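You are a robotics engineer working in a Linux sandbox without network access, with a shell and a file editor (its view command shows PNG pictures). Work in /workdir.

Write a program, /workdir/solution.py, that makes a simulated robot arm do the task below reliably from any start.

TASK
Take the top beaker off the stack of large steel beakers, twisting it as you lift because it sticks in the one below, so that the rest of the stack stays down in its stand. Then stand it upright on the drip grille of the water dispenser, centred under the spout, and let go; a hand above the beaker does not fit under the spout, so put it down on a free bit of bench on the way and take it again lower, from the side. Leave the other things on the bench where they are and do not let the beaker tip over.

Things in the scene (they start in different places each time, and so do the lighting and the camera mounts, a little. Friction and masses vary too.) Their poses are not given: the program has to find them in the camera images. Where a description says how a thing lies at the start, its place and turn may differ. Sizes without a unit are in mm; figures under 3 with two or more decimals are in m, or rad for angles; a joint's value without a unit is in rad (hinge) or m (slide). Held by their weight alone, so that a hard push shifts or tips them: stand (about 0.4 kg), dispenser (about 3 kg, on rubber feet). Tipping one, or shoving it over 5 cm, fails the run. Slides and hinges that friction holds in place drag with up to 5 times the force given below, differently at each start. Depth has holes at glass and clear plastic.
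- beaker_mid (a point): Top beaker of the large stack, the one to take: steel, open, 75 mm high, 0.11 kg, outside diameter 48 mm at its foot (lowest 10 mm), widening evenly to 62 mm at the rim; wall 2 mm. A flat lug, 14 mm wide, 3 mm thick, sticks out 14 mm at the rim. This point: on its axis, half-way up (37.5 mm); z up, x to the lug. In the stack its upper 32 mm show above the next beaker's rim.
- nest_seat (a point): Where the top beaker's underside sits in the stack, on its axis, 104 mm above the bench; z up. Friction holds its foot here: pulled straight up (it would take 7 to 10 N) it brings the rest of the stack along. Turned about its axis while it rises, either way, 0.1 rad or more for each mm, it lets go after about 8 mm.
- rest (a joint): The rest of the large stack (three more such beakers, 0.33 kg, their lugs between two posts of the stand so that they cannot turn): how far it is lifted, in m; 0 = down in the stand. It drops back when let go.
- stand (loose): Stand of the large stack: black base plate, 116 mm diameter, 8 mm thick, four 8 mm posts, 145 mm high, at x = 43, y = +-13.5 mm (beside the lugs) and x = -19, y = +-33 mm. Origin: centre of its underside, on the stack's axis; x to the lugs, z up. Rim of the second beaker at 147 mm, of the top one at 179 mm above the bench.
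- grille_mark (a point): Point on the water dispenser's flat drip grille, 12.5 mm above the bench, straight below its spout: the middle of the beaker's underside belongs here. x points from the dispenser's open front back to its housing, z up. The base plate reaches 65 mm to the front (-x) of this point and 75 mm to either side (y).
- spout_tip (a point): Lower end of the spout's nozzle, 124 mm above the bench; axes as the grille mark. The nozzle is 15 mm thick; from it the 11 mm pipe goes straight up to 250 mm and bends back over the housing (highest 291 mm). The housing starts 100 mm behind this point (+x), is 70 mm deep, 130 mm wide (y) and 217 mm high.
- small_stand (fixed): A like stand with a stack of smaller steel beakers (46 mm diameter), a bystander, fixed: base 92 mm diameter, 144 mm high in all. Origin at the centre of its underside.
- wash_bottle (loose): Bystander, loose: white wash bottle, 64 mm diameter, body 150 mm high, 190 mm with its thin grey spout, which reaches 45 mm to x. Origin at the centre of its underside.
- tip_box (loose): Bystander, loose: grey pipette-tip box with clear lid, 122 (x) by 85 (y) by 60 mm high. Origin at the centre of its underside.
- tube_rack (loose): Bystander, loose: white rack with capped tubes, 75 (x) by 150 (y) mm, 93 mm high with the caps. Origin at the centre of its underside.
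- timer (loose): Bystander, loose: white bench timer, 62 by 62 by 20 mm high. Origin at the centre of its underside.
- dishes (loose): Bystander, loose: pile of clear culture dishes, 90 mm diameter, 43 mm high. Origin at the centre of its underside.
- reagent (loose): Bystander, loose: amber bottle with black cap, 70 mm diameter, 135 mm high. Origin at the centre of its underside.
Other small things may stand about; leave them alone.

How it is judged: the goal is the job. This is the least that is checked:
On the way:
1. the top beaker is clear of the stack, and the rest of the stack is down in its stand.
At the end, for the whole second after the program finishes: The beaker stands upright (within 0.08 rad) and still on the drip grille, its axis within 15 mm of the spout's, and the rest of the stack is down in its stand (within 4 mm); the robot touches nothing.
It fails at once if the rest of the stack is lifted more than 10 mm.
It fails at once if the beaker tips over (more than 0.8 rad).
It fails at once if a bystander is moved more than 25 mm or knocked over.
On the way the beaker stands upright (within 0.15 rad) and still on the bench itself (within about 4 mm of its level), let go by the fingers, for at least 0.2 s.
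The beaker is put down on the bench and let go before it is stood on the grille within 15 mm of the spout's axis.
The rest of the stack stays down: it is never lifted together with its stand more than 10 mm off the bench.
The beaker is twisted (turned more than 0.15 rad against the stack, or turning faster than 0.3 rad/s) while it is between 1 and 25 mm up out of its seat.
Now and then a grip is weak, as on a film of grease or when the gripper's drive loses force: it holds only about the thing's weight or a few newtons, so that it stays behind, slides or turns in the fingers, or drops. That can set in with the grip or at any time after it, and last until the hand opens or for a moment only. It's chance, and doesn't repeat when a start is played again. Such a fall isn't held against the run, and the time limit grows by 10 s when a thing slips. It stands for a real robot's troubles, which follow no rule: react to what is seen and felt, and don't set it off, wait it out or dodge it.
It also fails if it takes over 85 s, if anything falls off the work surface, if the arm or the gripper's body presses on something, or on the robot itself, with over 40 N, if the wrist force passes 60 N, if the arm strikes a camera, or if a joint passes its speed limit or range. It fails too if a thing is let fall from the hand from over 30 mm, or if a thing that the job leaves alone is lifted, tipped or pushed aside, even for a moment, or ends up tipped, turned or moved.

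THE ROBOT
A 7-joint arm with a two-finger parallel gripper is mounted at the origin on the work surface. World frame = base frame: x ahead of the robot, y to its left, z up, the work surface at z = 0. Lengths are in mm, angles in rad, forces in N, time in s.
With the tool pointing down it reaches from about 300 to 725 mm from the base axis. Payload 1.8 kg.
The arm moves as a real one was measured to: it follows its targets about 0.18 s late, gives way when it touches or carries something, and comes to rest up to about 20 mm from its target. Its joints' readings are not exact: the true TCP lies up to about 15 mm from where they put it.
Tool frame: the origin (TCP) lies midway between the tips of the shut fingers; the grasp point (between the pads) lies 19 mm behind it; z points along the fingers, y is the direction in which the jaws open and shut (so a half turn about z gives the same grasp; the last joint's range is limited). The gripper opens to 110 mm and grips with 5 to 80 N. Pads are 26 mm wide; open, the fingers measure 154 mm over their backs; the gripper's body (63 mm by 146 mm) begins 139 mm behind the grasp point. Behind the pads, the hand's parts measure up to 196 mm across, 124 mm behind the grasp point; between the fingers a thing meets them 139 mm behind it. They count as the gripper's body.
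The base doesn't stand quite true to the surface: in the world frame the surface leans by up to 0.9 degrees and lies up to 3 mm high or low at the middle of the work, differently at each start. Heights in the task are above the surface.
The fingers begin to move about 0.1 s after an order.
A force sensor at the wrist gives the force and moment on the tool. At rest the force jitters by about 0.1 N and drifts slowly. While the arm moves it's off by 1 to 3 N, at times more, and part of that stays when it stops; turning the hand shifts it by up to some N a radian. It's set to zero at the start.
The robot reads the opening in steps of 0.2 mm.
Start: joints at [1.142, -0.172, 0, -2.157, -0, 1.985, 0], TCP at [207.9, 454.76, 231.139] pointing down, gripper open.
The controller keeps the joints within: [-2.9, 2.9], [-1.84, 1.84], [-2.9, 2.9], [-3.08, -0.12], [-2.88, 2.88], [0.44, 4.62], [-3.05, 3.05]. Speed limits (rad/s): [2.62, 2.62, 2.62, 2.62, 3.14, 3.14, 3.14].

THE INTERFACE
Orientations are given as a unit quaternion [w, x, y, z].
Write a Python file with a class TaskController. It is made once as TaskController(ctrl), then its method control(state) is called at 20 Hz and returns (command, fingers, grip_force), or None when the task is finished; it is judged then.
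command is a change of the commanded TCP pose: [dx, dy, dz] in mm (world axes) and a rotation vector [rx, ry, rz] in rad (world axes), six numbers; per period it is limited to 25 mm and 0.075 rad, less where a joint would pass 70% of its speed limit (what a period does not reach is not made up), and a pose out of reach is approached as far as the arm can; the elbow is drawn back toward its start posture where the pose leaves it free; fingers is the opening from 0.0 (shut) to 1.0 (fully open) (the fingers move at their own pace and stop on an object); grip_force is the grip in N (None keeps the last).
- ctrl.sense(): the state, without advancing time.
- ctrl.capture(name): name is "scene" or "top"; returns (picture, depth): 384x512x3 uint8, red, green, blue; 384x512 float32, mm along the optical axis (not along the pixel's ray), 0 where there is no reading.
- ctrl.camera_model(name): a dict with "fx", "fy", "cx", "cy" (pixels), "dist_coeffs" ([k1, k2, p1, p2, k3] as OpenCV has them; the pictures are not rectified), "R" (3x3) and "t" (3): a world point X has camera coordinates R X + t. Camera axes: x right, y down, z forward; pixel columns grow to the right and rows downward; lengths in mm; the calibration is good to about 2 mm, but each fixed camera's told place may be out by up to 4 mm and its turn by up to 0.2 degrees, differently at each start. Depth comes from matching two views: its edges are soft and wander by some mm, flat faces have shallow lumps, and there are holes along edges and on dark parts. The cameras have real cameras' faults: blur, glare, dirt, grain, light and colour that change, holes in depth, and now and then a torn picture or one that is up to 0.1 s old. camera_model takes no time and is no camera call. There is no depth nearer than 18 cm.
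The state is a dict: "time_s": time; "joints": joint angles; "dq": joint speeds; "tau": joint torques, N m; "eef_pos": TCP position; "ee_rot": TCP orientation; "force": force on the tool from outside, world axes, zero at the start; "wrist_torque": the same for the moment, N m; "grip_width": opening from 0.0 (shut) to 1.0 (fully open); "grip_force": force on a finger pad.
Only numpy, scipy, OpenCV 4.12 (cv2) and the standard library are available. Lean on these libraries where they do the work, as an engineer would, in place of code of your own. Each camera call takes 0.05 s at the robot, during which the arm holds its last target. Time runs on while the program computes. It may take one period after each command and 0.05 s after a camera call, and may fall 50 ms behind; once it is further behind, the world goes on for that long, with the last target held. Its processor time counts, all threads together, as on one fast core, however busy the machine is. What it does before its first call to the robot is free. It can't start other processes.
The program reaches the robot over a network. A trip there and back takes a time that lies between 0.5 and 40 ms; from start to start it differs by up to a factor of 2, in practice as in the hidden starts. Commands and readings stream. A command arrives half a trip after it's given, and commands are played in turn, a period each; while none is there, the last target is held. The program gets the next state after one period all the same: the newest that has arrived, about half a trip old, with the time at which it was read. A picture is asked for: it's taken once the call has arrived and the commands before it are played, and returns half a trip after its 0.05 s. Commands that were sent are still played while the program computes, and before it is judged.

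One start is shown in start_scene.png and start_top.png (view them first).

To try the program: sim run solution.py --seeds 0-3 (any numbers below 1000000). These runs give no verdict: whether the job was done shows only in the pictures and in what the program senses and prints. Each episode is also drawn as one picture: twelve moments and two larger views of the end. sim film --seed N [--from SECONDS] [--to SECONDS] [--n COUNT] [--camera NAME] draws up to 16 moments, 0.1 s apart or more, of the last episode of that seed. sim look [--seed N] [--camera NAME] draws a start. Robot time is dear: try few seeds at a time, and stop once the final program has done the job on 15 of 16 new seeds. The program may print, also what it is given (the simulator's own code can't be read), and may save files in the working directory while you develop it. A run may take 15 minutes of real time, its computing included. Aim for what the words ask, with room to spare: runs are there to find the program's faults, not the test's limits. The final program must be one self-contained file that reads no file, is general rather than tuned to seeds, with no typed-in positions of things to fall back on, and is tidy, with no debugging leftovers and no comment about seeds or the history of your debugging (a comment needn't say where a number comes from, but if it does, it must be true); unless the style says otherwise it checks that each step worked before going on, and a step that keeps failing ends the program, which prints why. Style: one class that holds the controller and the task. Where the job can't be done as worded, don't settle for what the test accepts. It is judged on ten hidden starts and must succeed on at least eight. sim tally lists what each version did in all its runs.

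View /workdir/start_scene.png

View /workdir/start_top.png

```bash
cd /workdir; ls -la; sim --help; nproc; python3 -c "import numpy,scipy,cv2;print(numpy.__version__,scipy.__version__,cv2.__version__)"; python3 -c "import matplotlib"
```

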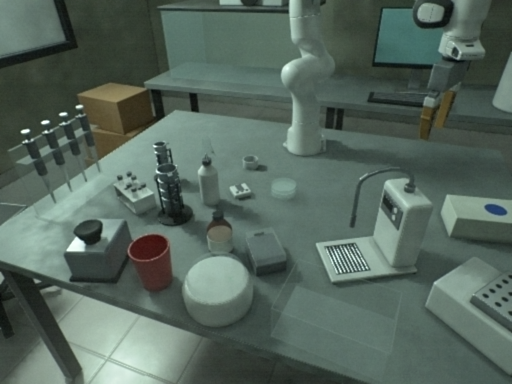

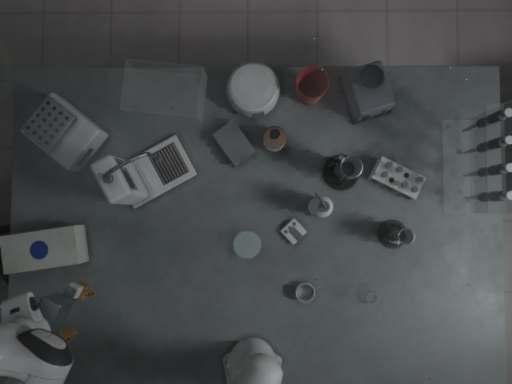

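```text
total 436
drwxr-xr-x  3 agent agent   4096 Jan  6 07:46 .
drwxr-xr-x 23 root  root    4096 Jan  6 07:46 ..
drwxr-xr-x  2 agent agent   4096 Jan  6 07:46 pics
-rw-r--r--  1 agent agent 250710 Jan  1  1970 start_scene.png
-rw-r--r--  1 agent agent 177428 Jan  1  1970 start_top.png
usage: sim [-h] {run,look,film,tally} ...

positional arguments:
  {run,look,film,tally}

options:
  -h, --help            show this help message and exit
4
2.3.5 1.16.1 4.12.0
Traceback (most recent call last):
  File "<string>", line 1, in <module>
    import matplotlib
ModuleNotFoundError: No module named 'matplotlib'
```

```bash
cd /workdir; for c in run look film tally; do sim $c --help; done; ls pics; sim tally
```

```text
usage: sim run [-h] [--seeds SEEDS] [--film] program

positional arguments:
  program

options:
  -h, --help     show this help message and exit
  --seeds SEEDS
  --film
usage: sim look [-h] [--seed SEED] [--camera CAMERA]

options:
  -h, --help       show this help message and exit
  --seed SEED
  --camera CAMERA
usage: sim film [-h] [--seed SEED] [--from START] [--to STOP] [--n N]
                [--camera CAMERA]

options:
  -h, --help       show this help message and exit
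  --seed SEED
  --from START
  --to STOP
  --n N
  --camera CAMERA
usage: sim tally [-h] [program]

positional arguments:
  program

options:
  -h, --help  show this help message and exit
no runs yet
```

```bash
cd /workdir; mkdir -p dev data; cat > dev/grab.py <<'E'
import numpy as np, pickle, os, time
class TaskController:
    def __init__(s, ctrl):
        s.c=ctrl
    def control(s, st):
        d={'st':st}
        for n in ('scene','top'):
            d[n]=[s.c.capture(n) for _ in range(5)]
            d[n+'_m']=s.c.camera_model(n)
        d['st2']=s.c.sense()
        k=len([f for f in os.listdir('/workdir/data') if f.startswith('g')])
        pickle.dump(d,open('/workdir/data/g%d_%d.pkl'%(k,os.getpid()),'wb'))
        print(k,st,d['scene_m'],d['top_m'],d['st2']['time_s'])
        return None
E
sim run dev/grab.py --seeds 0-0; ls data pics
```

```text
seed 0: ran (2.01 s)
  peaks (forces smoothed over 0.04 s; joint_speed as a share of its limit): {'wrist_N': 0.05, 'joint_speed': 0.0}
  printed:
    0 {'time_s': 0.0, 'joints': array([ 1.14199250e+00, -1.69408797e-01,  1.52411340e-05, -2.15746343e+00,
           -1.85834342e-08,  1.98526067e+00,  1.49871887e-05]), 'dq': array([-1.01949341e-03, -6.81765802e-05, -7.31747888e-04, -4.90171590e-04,
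            3.31002062e-04,  1.07826605e-03,  4.40309031e-04]), 'tau': array([-1.29467976e-01, -2.77486530e+01, -2.94574177e-01,  2.53521587e+01,
            7.52009879e-01,  2.67638242e+00,  1.90941280e-02]), 'eef_pos': array([207.7003125 , 454.33083237, 229.64497042]), 'ee_rot': array([ 7.56130646e-04,  8.41362118e-01,  5.40470013e-01, -1.17465430e-03]), 'force': array([0., 0., 0.]), 'wrist_torque': array([-0.00312758, -0.00202303, -0.00470438]), 'grip_force': 0.0, 'grip_width': 1.0} {'fx': 350.6773333333333, 'fy': 350.6773333333333, 'cx': 255.5, 'cy': 191.5, 'dist_coeffs': array([-0.05,  0.06,  0.  ,  0.  ,  0.  ]), 'R': array([[-0.39041164,  0.92052916,  0.0143113 ],
           [ 0.52062672,  0.23357365, -0.82121323],
           [-0.75929347, -0.31316036, -0.57044195]]), 't': array([ 232.80569568, -190.23306834, 1518.57109611])} {'fx': 428.408, 'fy': 428.408, 'cx': 255.5, 'cy': 191.5, 'dist_coeffs': array([0., 0., 0., 0., 0.]), 'R': array([[-0.00593174, -0.99996201, -0.00638744],
           [-0.99699165,  0.00640753, -0.07724377],
           [ 0.07728177,  0.00591003, -0.99699178]]), 't': array([ -38.40514307,  555.81358914, 1320.13193734])} 0.7
1 run
data:
g0_908.pkl

pics:
```

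```bash
cd /workdir; sim run dev/grab.py --seeds 1-11 | grep -E "^seed|^    [0-9]+ " | cut -c1-60; ls data pics
```

```text
seed 1: ran (2.08 s)
    4 {'time_s': 0.0, 'joints': array([ 1.14200170e+00, -1.6
seed 2: ran (2.07 s)
    2 {'time_s': 0.0, 'joints': array([ 1.14201473e+00, -1.6
seed 3: ran (2.0 s)
    1 {'time_s': 0.0, 'joints': array([ 1.14200541e+00, -1.6
seed 4: ran (2.01 s)
    3 {'time_s': 0.0, 'joints': array([ 1.14200405e+00, -1.6
seed 5: ran (2.05 s)
    6 {'time_s': 0.0, 'joints': array([ 1.14200626e+00, -1.6
seed 6: ran (2.07 s)
    7 {'time_s': 0.0, 'joints': array([ 1.14199135e+00, -1.6
seed 7: ran (2.02 s)
    5 {'time_s': 0.0, 'joints': array([ 1.14199471e+00, -1.6
seed 8: ran (1.96 s)
    8 {'time_s': 0.0, 'joints': array([ 1.14200234e+00, -1.6
seed 9: ran (2.01 s)
    9 {'time_s': 0.0, 'joints': array([ 1.14201402e+00, -1.6
seed 10: ran (2.01 s, 0.05 s of it while the program compute
    10 {'time_s': 0.0, 'joints': array([ 1.14200156e+00, -1.
seed 11: ran (1.99 s)
    11 {'time_s': 0.0, 'joints': array([ 1.14201350e+00, -1.
data:
g0_908.pkl
g10_5461.pkl
g11_5576.pkl
g1_1483.pkl
g2_1482.pkl
g3_1480.pkl
g4_1481.pkl
g5_3482.pkl
g6_3476.pkl
g7_3479.pkl
g8_3485.pkl
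g9_5444.pkl

pics:
```

```bash
cd /workdir; cd data; for p in 0:0 1:4 2:2 3:1 4:3 5:6 6:7 7:5 8:8 9:9 10:10 11:11; do mv g${p#*:}_*.pkl s${p%:*}.pkl; done; cd ..
cat > dev/mont.py <<'E'
import pickle,numpy as np,cv2
D=[pickle.load(open(f'data/s{i}.pkl','rb')) for i in range(12)]
for n in('top','scene'):
    ims=[d[n][0][0][...,::-1] for d in D]
    cv2.imwrite(f'pics/m_{n}.png',np.vstack([np.hstack(ims[i:i+3]) for i in range(0,12,3)]))
    for d in D:
        m=d[n+'_m'];print(n,-m['R'].T@m['t'],m['fx'],m['dist_coeffs'])
E
python3 dev/mont.py
```

View /workdir/pics/m_top.png

View /workdir/pics/m_scene.png

```text
top [ 451.89156647  -49.76709353 1358.84851306] 428.408 [0. 0. 0. 0. 0.]
top [ 453.64766334  -27.46964881 1379.98651318] 428.408 [0. 0. 0. 0. 0.]
top [ 442.53636416  -25.07132837 1381.26112874] 428.408 [0. 0. 0. 0. 0.]
top [ 438.87645314  -33.58057041 1379.57536349] 428.408 [0. 0. 0. 0. 0.]
top [ 449.36434281  -37.7504152  1387.05935734] 428.408 [0. 0. 0. 0. 0.]
top [ 445.80212986  -33.76528857 1369.48598001] 428.408 [0. 0. 0. 0. 0.]
top [ 488.14862014  -46.18721058 1374.25619749] 428.408 [0. 0. 0. 0. 0.]
top [ 424.23107344  -53.57208549 1362.8441271 ] 428.408 [0. 0. 0. 0. 0.]
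top [ 474.63396246  -16.81954881 1373.21232724] 428.408 [0. 0. 0. 0. 0.]
top [ 458.51365287  -22.35564548 1382.75698804] 428.408 [0. 0. 0. 0. 0.]
top [ 486.29876335  -44.382438   1390.89500308] 428.408 [0. 0. 0. 0. 0.]
top [ 435.43718773  -29.22925548 1385.36768777] 428.408 [0. 0. 0. 0. 0.]
scene [1342.97158516  305.68527013  706.70299507] 350.6773333333333 [-0.05  0.06  0.    0.    0.  ]
scene [1352.89874874  290.11786666  654.52954674] 350.6773333333333 [-0.05  0.06  0.    0.    0.  ]
scene [1360.90441664  308.92116566  694.29110168] 350.6773333333333 [-0.05  0.06  0.    0.    0.  ]
scene [1350.94961731  297.22468796  701.48517955] 350.6773333333333 [-0.05  0.06  0.    0.    0.  ]
scene [1365.1386127   327.73351269  683.03468775] 350.6773333333333 [-0.05  0.06  0.    0.    0.  ]
scene [1348.35081874  289.21735643  691.19420848] 350.6773333333333 [-0.05  0.06  0.    0.    0.  ]
scene [1351.37554079  302.2854665   688.90456092] 350.6773333333333 [-0.05  0.06  0.    0.    0.  ]
scene [1332.8563512   284.58581869  674.48924387] 350.6773333333333 [-0.05  0.06  0.    0.    0.  ]
scene [1378.37898172  310.41873711  658.347269  ] 350.6773333333333 [-0.05  0.06  0.    0.    0.  ]
scene [1358.29665559  321.10294338  664.24558865] 350.6773333333333 [-0.05  0.06  0.    0.    0.  ]
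scene [1352.9393599   310.77427372  681.310335  ] 350.6773333333333 [-0.05  0.06  0.    0.    0.  ]
scene [1333.873089    330.84029485  688.13493616] 350.6773333333333 [-0.05  0.06  0.    0.    0.  ]
```

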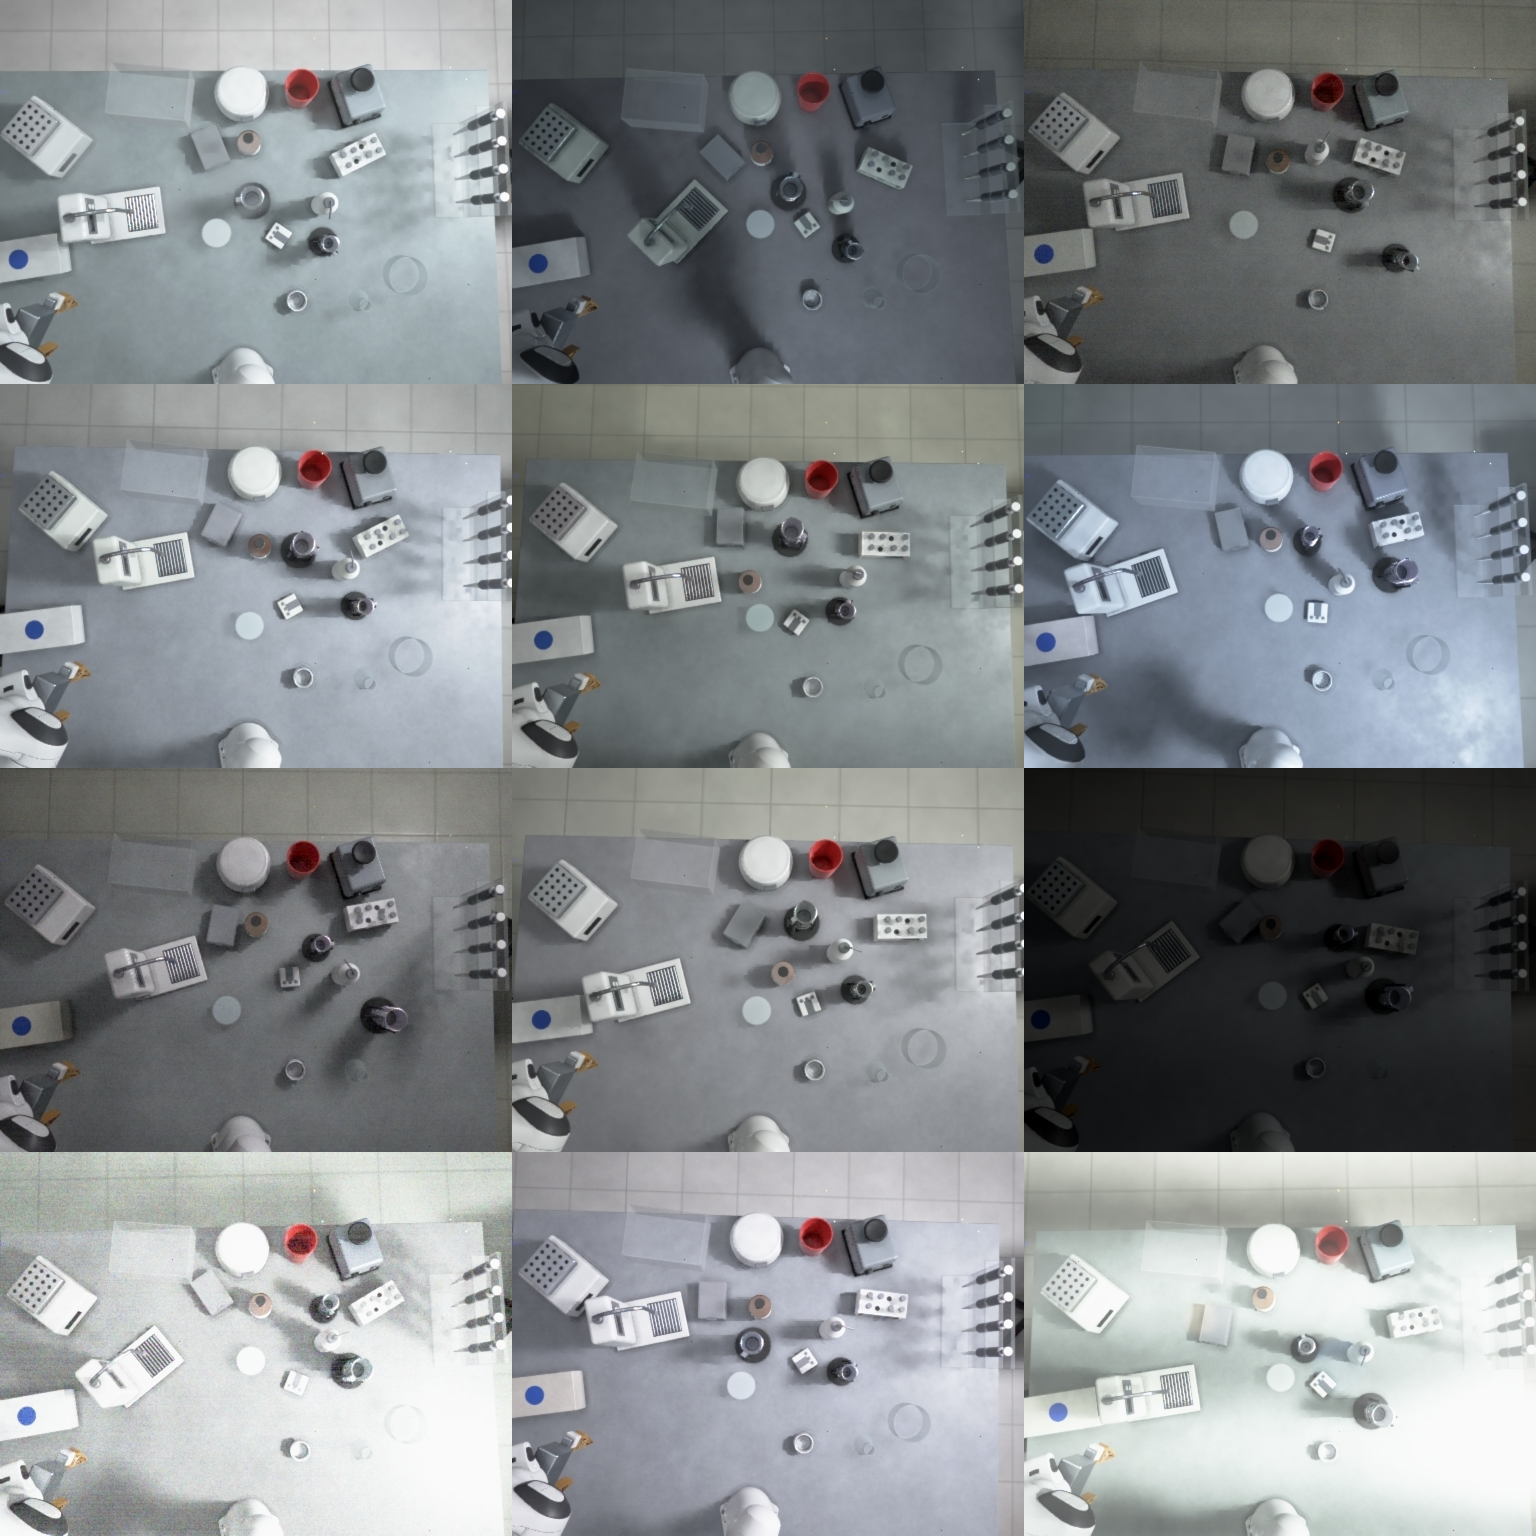

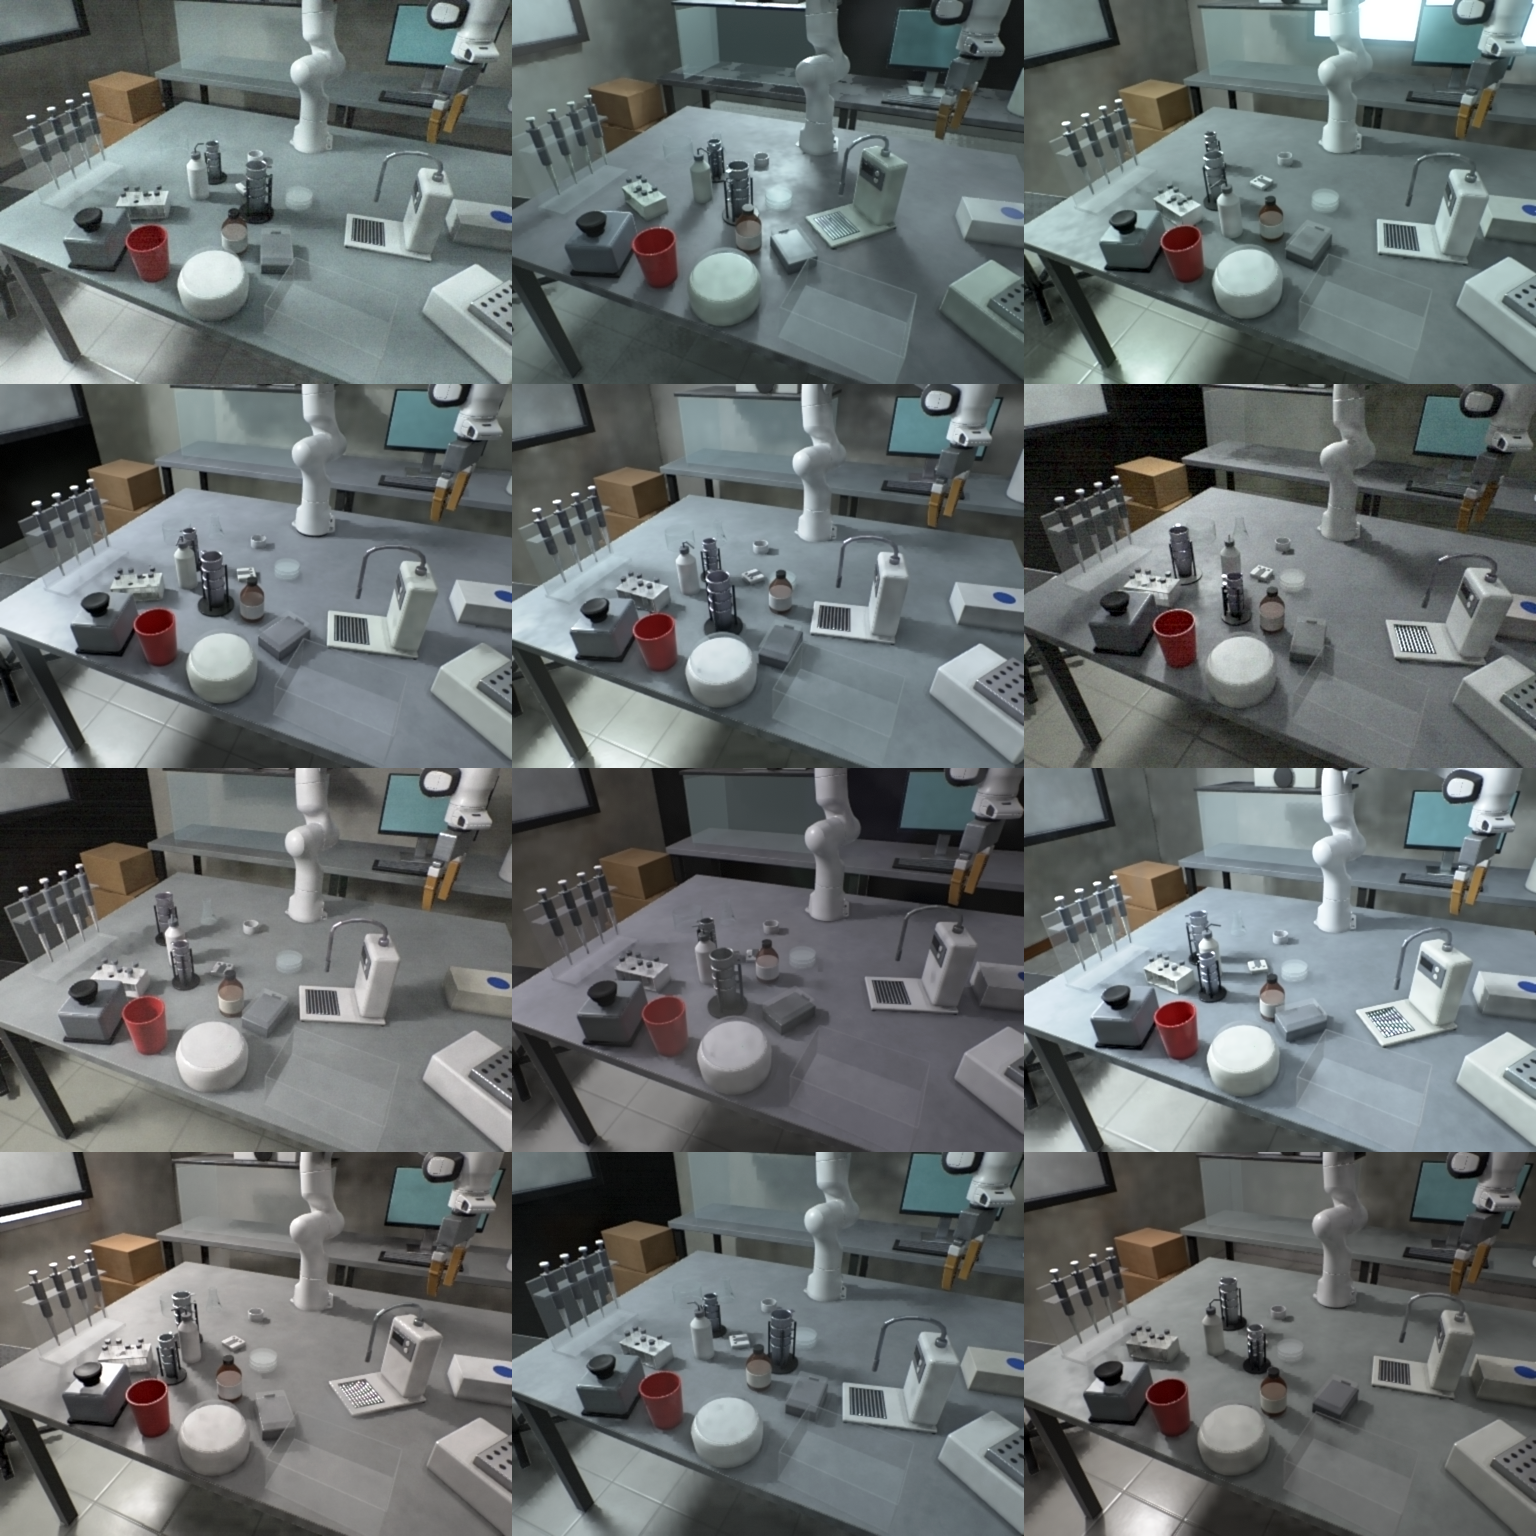

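```bash
cd /workdir; cat > dev/u.py <<'E'
import pickle,numpy as np,cv2,warnings
warnings.filterwarnings('ignore')
def load(i): return pickle.load(open(f'/workdir/data/s{i}.pkl','rb'))
def rays(m):
    u,v=np.meshgrid(np.arange(512.),np.arange(384.))
    K=np.array([[m['fx'],0,m['cx']],[0,m['fy'],m['cy']],[0,0,1]])
    p=cv2.undistortPoints(np.stack([u,v],-1).reshape(-1,1,2),K,m['dist_coeffs']).reshape(384,512,2)
    return np.dstack([p,np.ones((384,512))])
def cloud(m,d): return (rays(m)*d[...,None]-m['t'])@m['R']
def med(fr):
    a=np.array([f[1] for f in fr]);a[a==0]=np.nan
    return np.nanmedian(a,0)
def col(z,lo,hi):
    im=cv2.applyColorMap(np.clip(np.nan_to_num((z-lo)/(hi-lo))*255,0,255).astype(np.uint8),cv2.COLORMAP_TURBO);im[np.isnan(z)]=0;return im
def proj(m,P):
    K=np.array([[m['fx'],0,m['cx']],[0,m['fy'],m['cy']],[0,0,1]])
    return cv2.projectPoints(np.asarray(P,float).reshape(-1,3),cv2.Rodrigues(m['R'])[0],m['t'],K,m['dist_coeffs'])[0][:,0]
E
cat > dev/a.py <<'E'
from u import *
rows=[]
for i in (0,8,9):
    d=load(i);r=[]
    for n,sl in(('top',np.s_[60:330,30:450]),('scene',np.s_[70:340,60:480])):
        P=cloud(d[n+'_m'],med(d[n]))
        r.append(cv2.resize(col(P[...,2],-20,260)[sl],None,fx=2,fy=2,interpolation=0))
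    rows.append(np.hstack(r))
cv2.imwrite('pics/a.png',np.vstack(rows))
d=load(0)
for n in('top','scene'):
  a=np.array([f[1] for f in d[n]]);print(a[:,260:280,180:200].std(0).mean(), cloud(d[n+'_m'],med(d[n]))[260:270,180:190,2].round(1))
E
python3 dev/a.py
```

View /workdir/pics/a.png

```text
11.841331 [[-0.6 -0.9  1.3  2.8  1.3  3.5  5.9  3.8  2.8  4.9]
 [ 2.  -1.5  1.   5.   3.   2.4  2.   4.3  4.5  4.8]
 [-0.2  4.1  0.5  1.   2.4  3.8  4.9  2.2  5.8  6.6]
 [ 1.5 -0.7 -1.1 -0.2  3.9  2.1  6.   4.5  5.3  5.3]
 [ 1.2  0.9  5.4  2.   2.7  4.5  2.7  3.   4.7  4.4]
 [ 3.8  1.   3.3  2.9  2.9 -1.1  1.7  6.5  2.5  7.8]
 [ 0.9 -1.4  0.2  4.5  1.9  2.1  3.6  3.8  4.2  1.4]
 [ 2.6  2.5  4.4  2.2  2.5  1.1  5.6  4.9  9.1  4.4]
 [ 2.2  0.2  4.6  3.7 -0.2  4.6  4.   2.7  5.2  5.7]
 [ 2.6  2.2  1.2  4.3  2.6  2.9  2.6  4.2  4.6  5.1]]
28.721912 [[ 6.7  7.2  5.8  7.   4.9  nan  nan  nan  nan  nan]
 [ 7.5  6.3  5.5  8.   6.   nan  nan  nan  nan  nan]
 [ 8.7  8.5  7.5  7.1  6.7  nan  nan  nan  nan  nan]
 [ 7.2  8.4  7.8  8.   nan  nan  nan  nan  nan  nan]
 [ 8.4  8.7  8.1  7.   nan  nan  nan  nan  nan  nan]
 [ 7.8  7.   6.6  nan  nan  nan  nan  nan  nan  nan]
 [ 8.6  8.6  6.7  nan  nan  nan  nan  nan  nan  nan]
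 [12.9 10.1 13.9  nan  nan  nan  nan  nan  nan  nan]
 [17.9  nan 46.3  nan  nan  nan  nan  nan  nan  nan]
 [26.3  nan 59.6  nan  nan  nan  nan  nan  nan  nan]]
```

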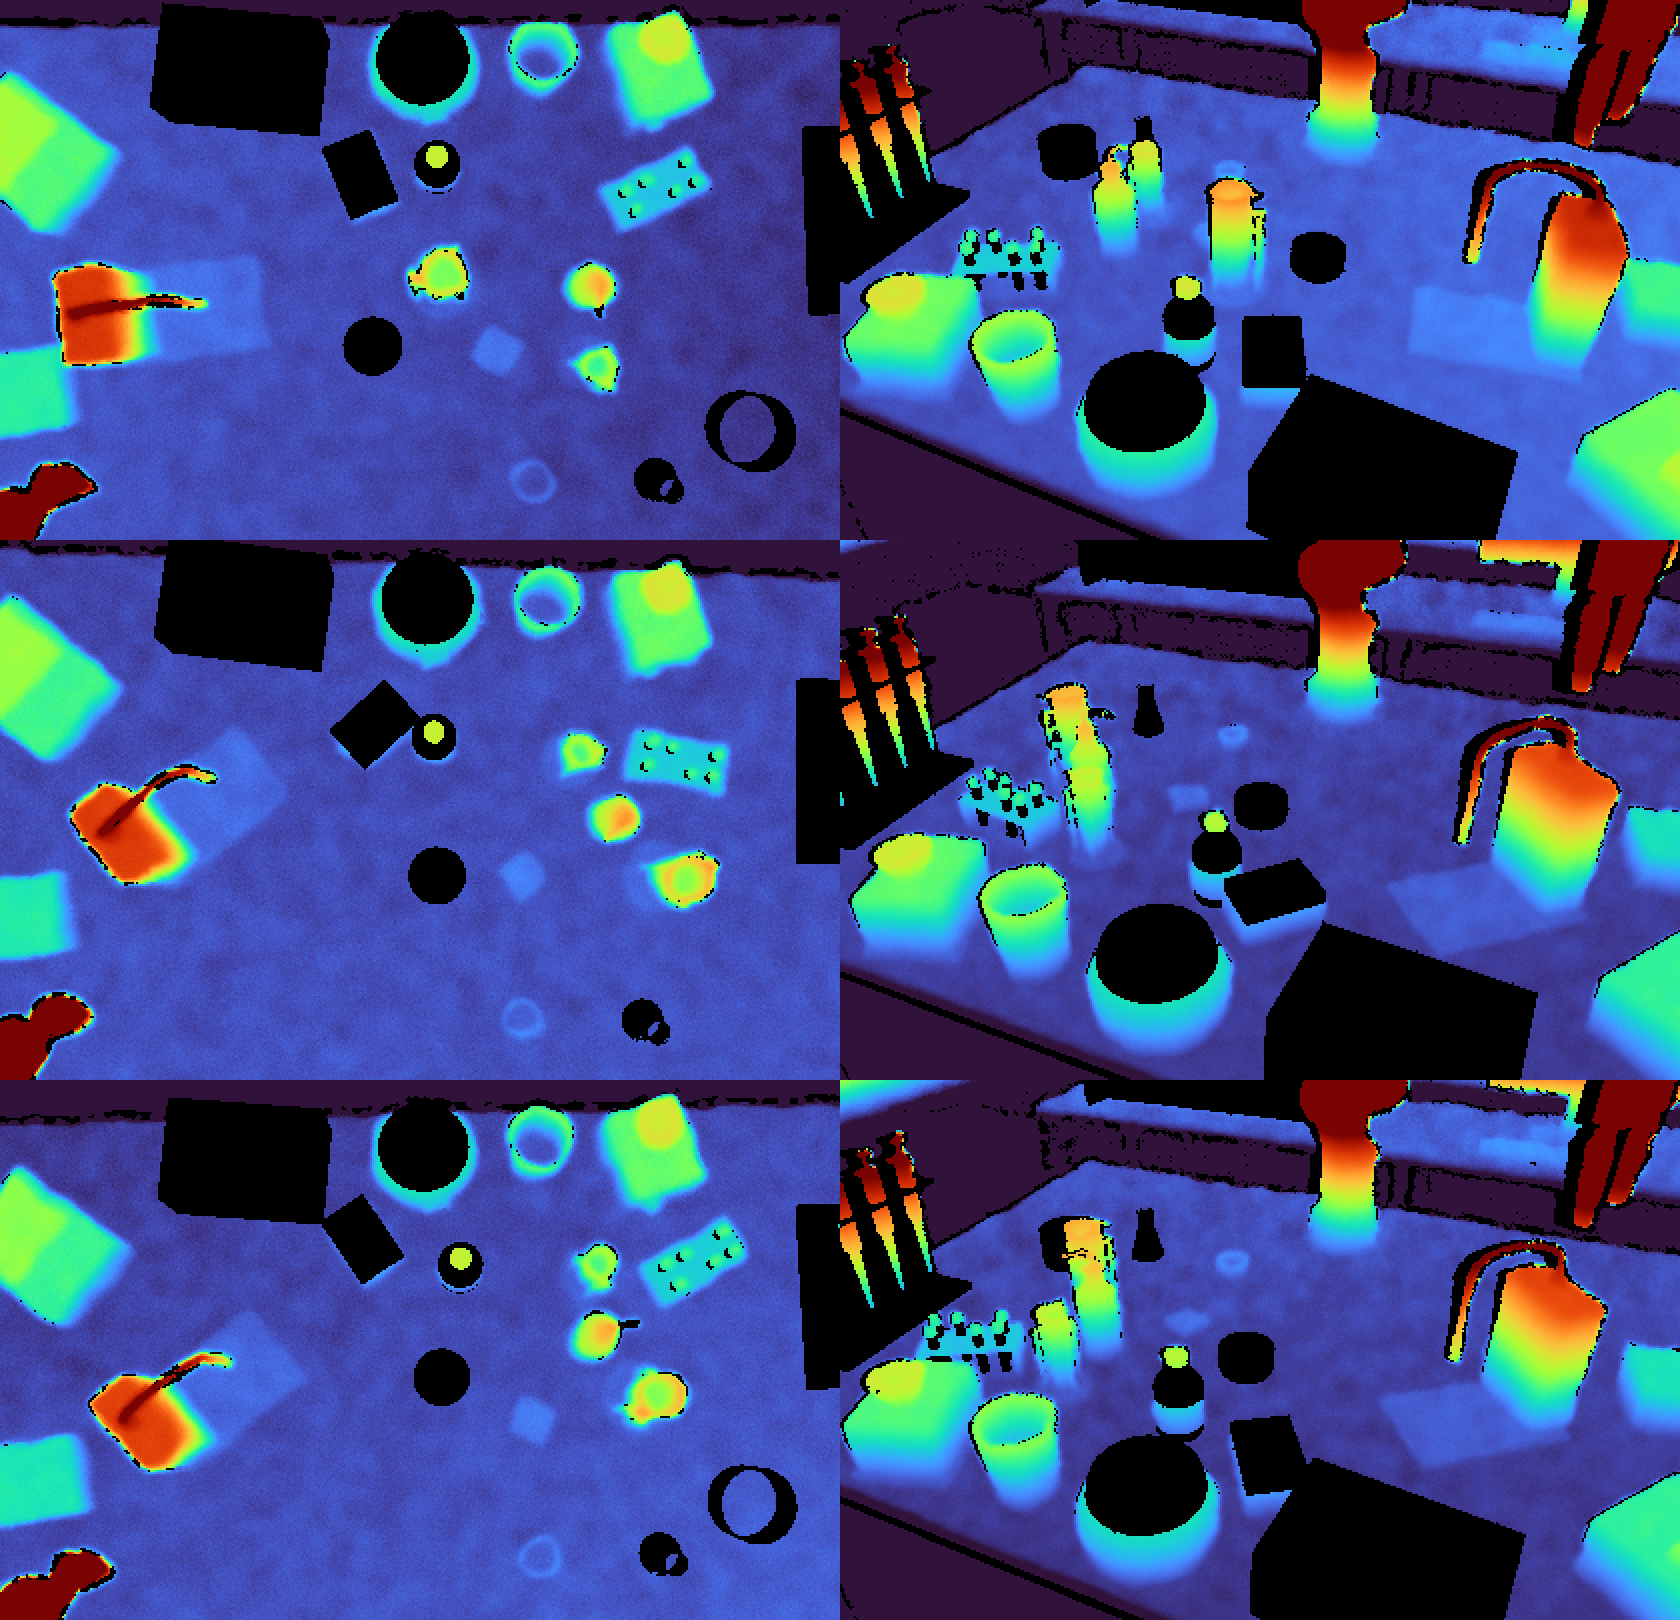

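```bash
cd /workdir; cat > dev/a.py <<'E'
from u import *
pos=[(251,199),(278,192),(331,193),(276,164),(280,152),(375,190),(388,248),(291,148),(369,229),(328,219),(240,193),(353,259)]
pos[3]=(301,164)
rows=[];r=[]
for i in range(12):
    d=load(i);u,v=pos[i];sl=np.s_[v-32:v+32,u-32:u+32]
    P=cloud(d['top_m'],med(d['top']))
    im=np.mean([f[0] for f in d['top']],0)[sl][...,::-1];im=((im/im.max())**.7*255).astype(np.uint8)
    r+= [cv2.resize(im,None,fx=4,fy=4,interpolation=cv2.INTER_CUBIC),cv2.resize(col(P[...,2],-20,200)[sl],None,fx=4,fy=4,interpolation=0)]
    if i%3==2: rows.append(np.hstack(r));r=[]
cv2.imwrite('pics/a.png',np.vstack(rows))
rows=[]
for i in (0,8):
  d=load(i);r=[]
  for n,sl in(('top',np.s_[140:260,50:190]),('scene',np.s_[145:265,320:460]),('scene',np.s_[25:145,370:510])):
    im=np.mean([f[0] for f in d[n]],0)[sl][...,::-1];im=((im/im.max())**.7*255).astype(np.uint8)
    r.append(cv2.resize(im,None,fx=4,fy=4,interpolation=cv2.INTER_CUBIC))
  rows.append(np.hstack(r))
cv2.imwrite('pics/b.png',np.vstack(rows))
E
python3 dev/a.py
```

View /workdir/pics/a.png

View /workdir/pics/b.png

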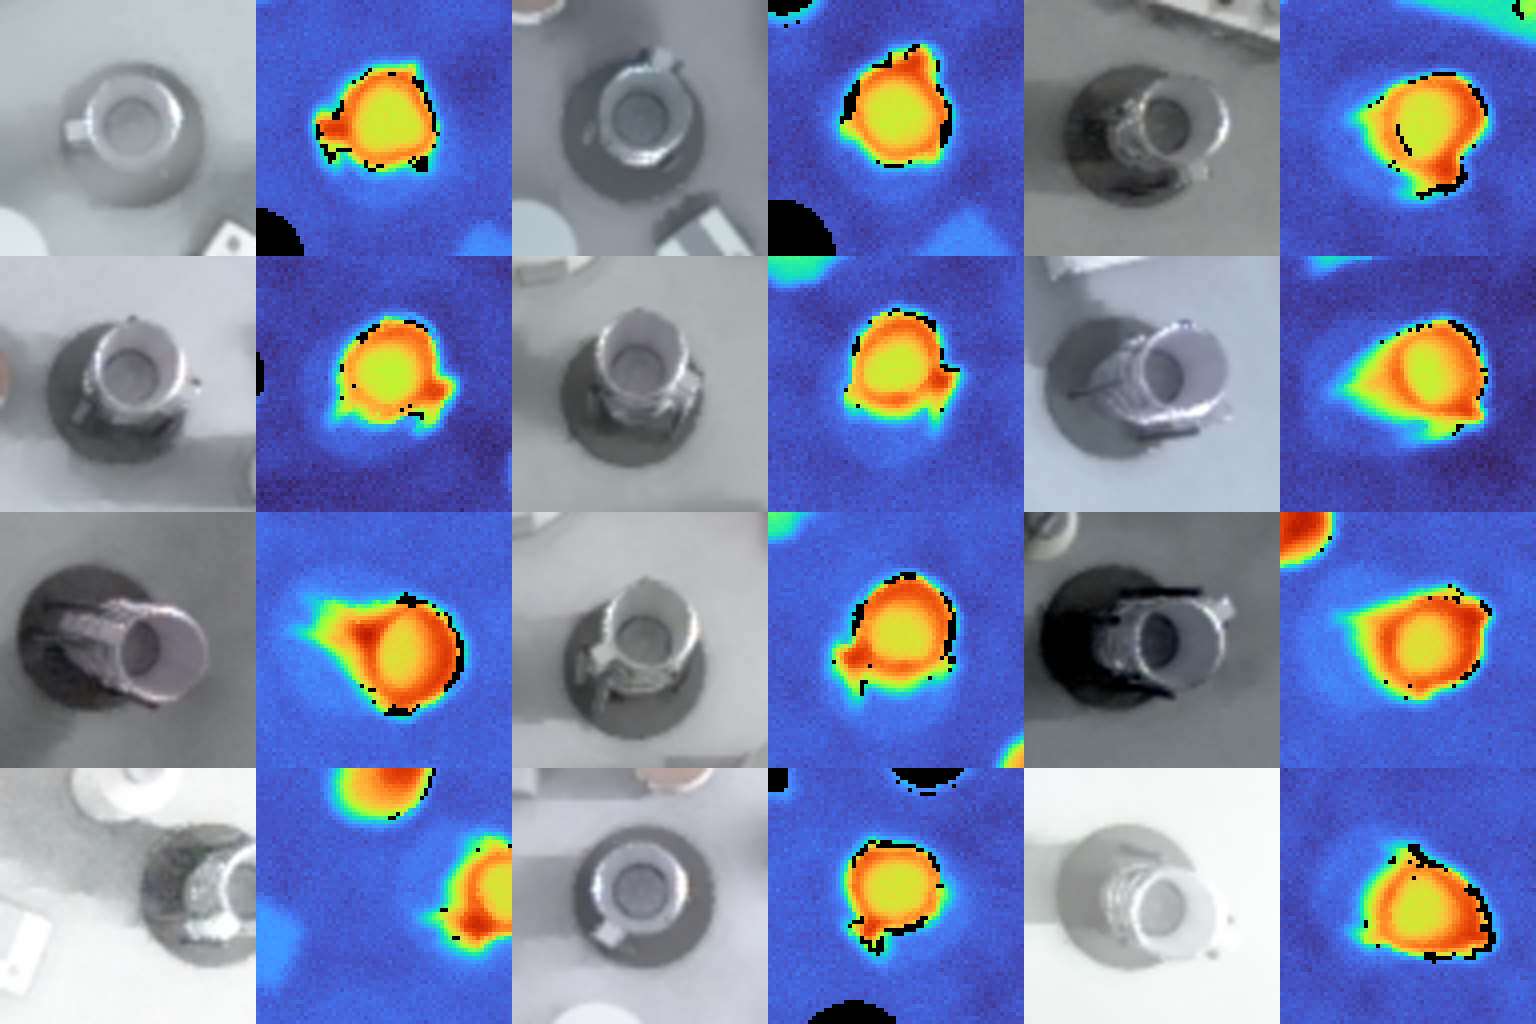

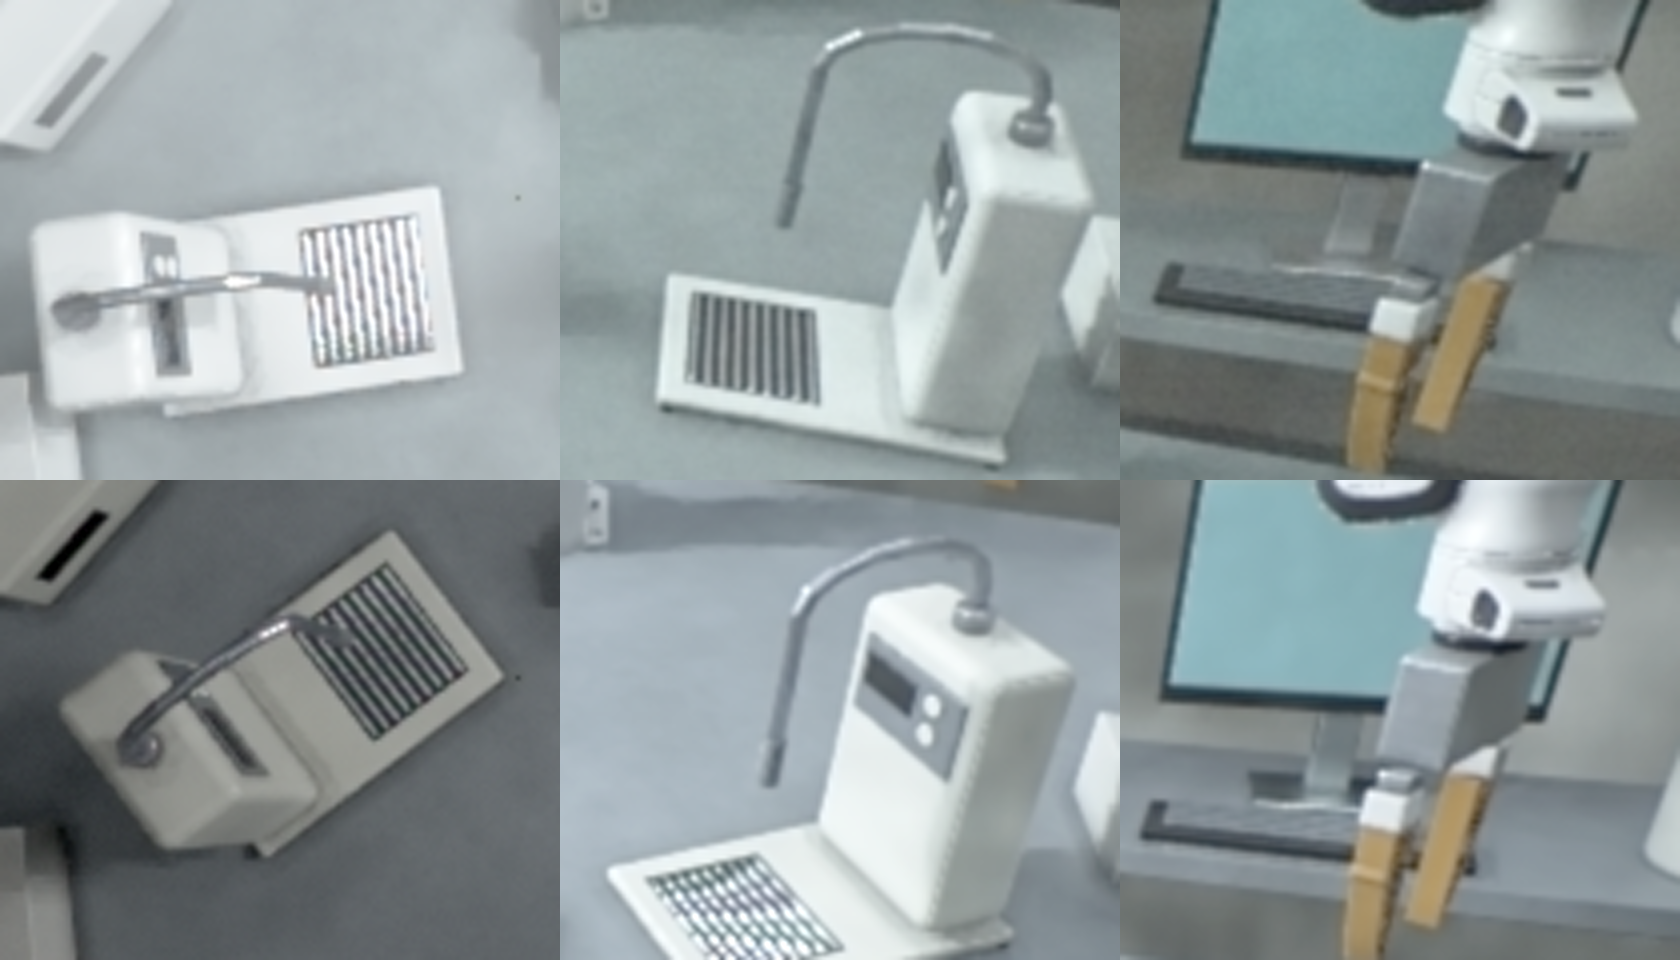

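```bash
cd /workdir; cat >> dev/u.py <<'E'
from scipy.spatial.transform import Rotation as Rot
A=[0,0,0,82.5,-82.5,0,88];Dd=[333,0,316,0,384,0,107];AL=np.array([0,-1,1,1,-1,1,1])*np.pi/2
def fk(q):
    T=np.eye(4)
    for a,d,al,t in zip(A,Dd,AL,q):
        c,s,ca,sa=np.cos(t),np.sin(t),np.cos(al),np.sin(al)
        T=T@np.array([[c,-s,0,a],[s*ca,c*ca,-sa,-sa*d],[s*sa,c*sa,ca,ca*d],[0,0,0,1]])
    return T
def qR(q): return Rot.from_quat(q,scalar_first=True).as_matrix()
E
cat > dev/a.py <<'E'
from u import *
for i in range(3):
    st=load(i)['st'];T=fk(st['joints'])
    print(T[:3,:3].T@(st['eef_pos']-T[:3,3]),Rot.from_matrix(T[:3,:3].T@qR(st['ee_rot'])).as_rotvec())
print(qR(st['ee_rot']))
E
python3 dev/a.py
cat > dev/exp1.py <<'E'
import numpy as np, pickle, os
from scipy.spatial.transform import Rotation as Rot
def ori(h,p):
    z=np.array([np.cos(h)*np.cos(p),np.sin(h)*np.cos(p),-np.sin(p)]);y=np.array([np.sin(h),-np.cos(h),0])
    return Rot.from_matrix(np.column_stack([np.cross(y,z),y,z]))
class TaskController:
    def __init__(s, ctrl):
        s.c=ctrl;s.g=s.run();s.log=[];s.shots=[];s.f=1.0
    def control(s, st):
        s.st=st
        if not s.log: s.p=np.array([207.9, 454.76, 231.139]);s.R=Rot.from_quat(st['ee_rot'],scalar_first=True)
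        c=next(s.g,None)
        if c is None:
            pickle.dump((s.log,s.shots,{n:s.c.camera_model(n) for n in('top','scene')}),open('/workdir/data/e1_%d.pkl'%os.getpid(),'wb'));return None
        s.p=s.p+c[:3];s.R=Rot.from_rotvec(c[3:])*s.R
        s.log.append((st,s.p,s.R.as_matrix(),s.f))
        return c,s.f,20
    def move(s,p,R,T,wait=1.0):
        n=int(T*20);dp=np.array(p)-s.p;dr=(R*s.R.inv()).as_rotvec();x=np.linspace(0,1,n+1);x=x*x*(3-2*x)
        for k in np.diff(x): yield np.r_[dp*k,dr*k]
        for _ in range(int(wait*20)): yield np.zeros(6)
    def shot(s):
        s.shots.append((s.st,{n:[s.c.capture(n) for _ in range(4)] for n in('top','scene')}))
    def run(s):
        s.shot()
        yield from s.move([300,330,380],ori(1.1,np.pi/2),1.5,0)
        yield from s.move([480,-100,300],ori(.3,np.pi/2),2.5);s.shot()
        for k in range(3):
            yield from s.move(s.p+[0,0,-3],s.R,.2,.6)
        for k in range(3):
            yield from s.move(s.p+[0,3,0],s.R,.2,.6)
        for k in range(3):
            yield from s.move(s.p+[-3,0,0],s.R,.2,.6)
        yield from s.move(s.p+[0,0,20],s.R,3,.5)
        yield from s.move(s.p,ori(-1.27,np.pi/2),2);s.shot()
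        s.f=.55
        yield from s.move(s.p,s.R,.5,1);s.shot()
        s.f=0
        yield from s.move(s.p,s.R,.5,1);s.shot()
        s.f=1
        yield from s.move([350,150,300],ori(1.3,np.pi/2),3);s.shot()
        yield from s.move([350,250,100],ori(1.3,1.2),2,0)
        yield from s.move([350,250,80],ori(1.3,.5),2);s.shot()
        s.f=.5
        yield from s.move([380,250,80],ori(.9,.5),2);s.shot()
E
sim run dev/exp1.py --seeds 0-0; ls data pics
```

```text
[ 3.02255672e-14 -8.63030149e-13  2.41300000e+02] [ 1.79498180e-15 -1.45004260e-16 -2.10160907e-16]
[ 4.65144115e-14 -7.60742532e-13  2.41300000e+02] [ 1.77336371e-15 -1.33853106e-16 -4.95788123e-18]
[ 6.08024844e-14 -7.66583858e-13  2.41300000e+02] [ 1.78609099e-15 -6.08412398e-17 -7.89055622e-17]
[[ 4.15753662e-01  9.09476543e-01 -1.14464344e-03]
 [ 9.09473039e-01 -4.15755238e-01 -2.52441529e-03]
 [-2.77178799e-03  8.51255345e-06 -9.99996159e-01]]
seed 0: stopped at 38.23 s: the program stopped with an error, or used up its computing time (38.23 s)
  peaks (forces smoothed over 0.04 s; joint_speed as a share of its limit): {'wrist_N': 1.1, 'joint_speed': 0.43}
  printed:
    Traceback (most recent call last):
      File "/workdir/dev/exp1.py", line 14, in control
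        pickle.dump((s.log,s.shots,{n:s.c.camera_model(n) for n in('top','scene')}),open('/workdir/data/e1_%d.pkl'%os.getpid(),'wb'));return None
        ~~~~~~~~~~~^^^^^^^^^^^^^^^^^^^^^^^^^^^^^^^^^^^^^^^^^^^^^^^^^^^^^^^^^^^^^^^^^^^^^^^^^^^^^^^^^^^^^^^^^^^^^^^^^^^^^^^^^^^^^^^^^^
    OSError: [Errno 27] File too large
seed 0 drawn, picture: /workdir/pics/film_13_0.png
1 run
data:
e1_7236.pkl
s0.pkl
s1.pkl
s10.pkl
s11.pkl
s2.pkl
s3.pkl
s4.pkl
s5.pkl
s6.pkl
s7.pkl
s8.pkl
s9.pkl

pics:
a.png
b.png
film_13_0.png
m_scene.png
m_top.png
```

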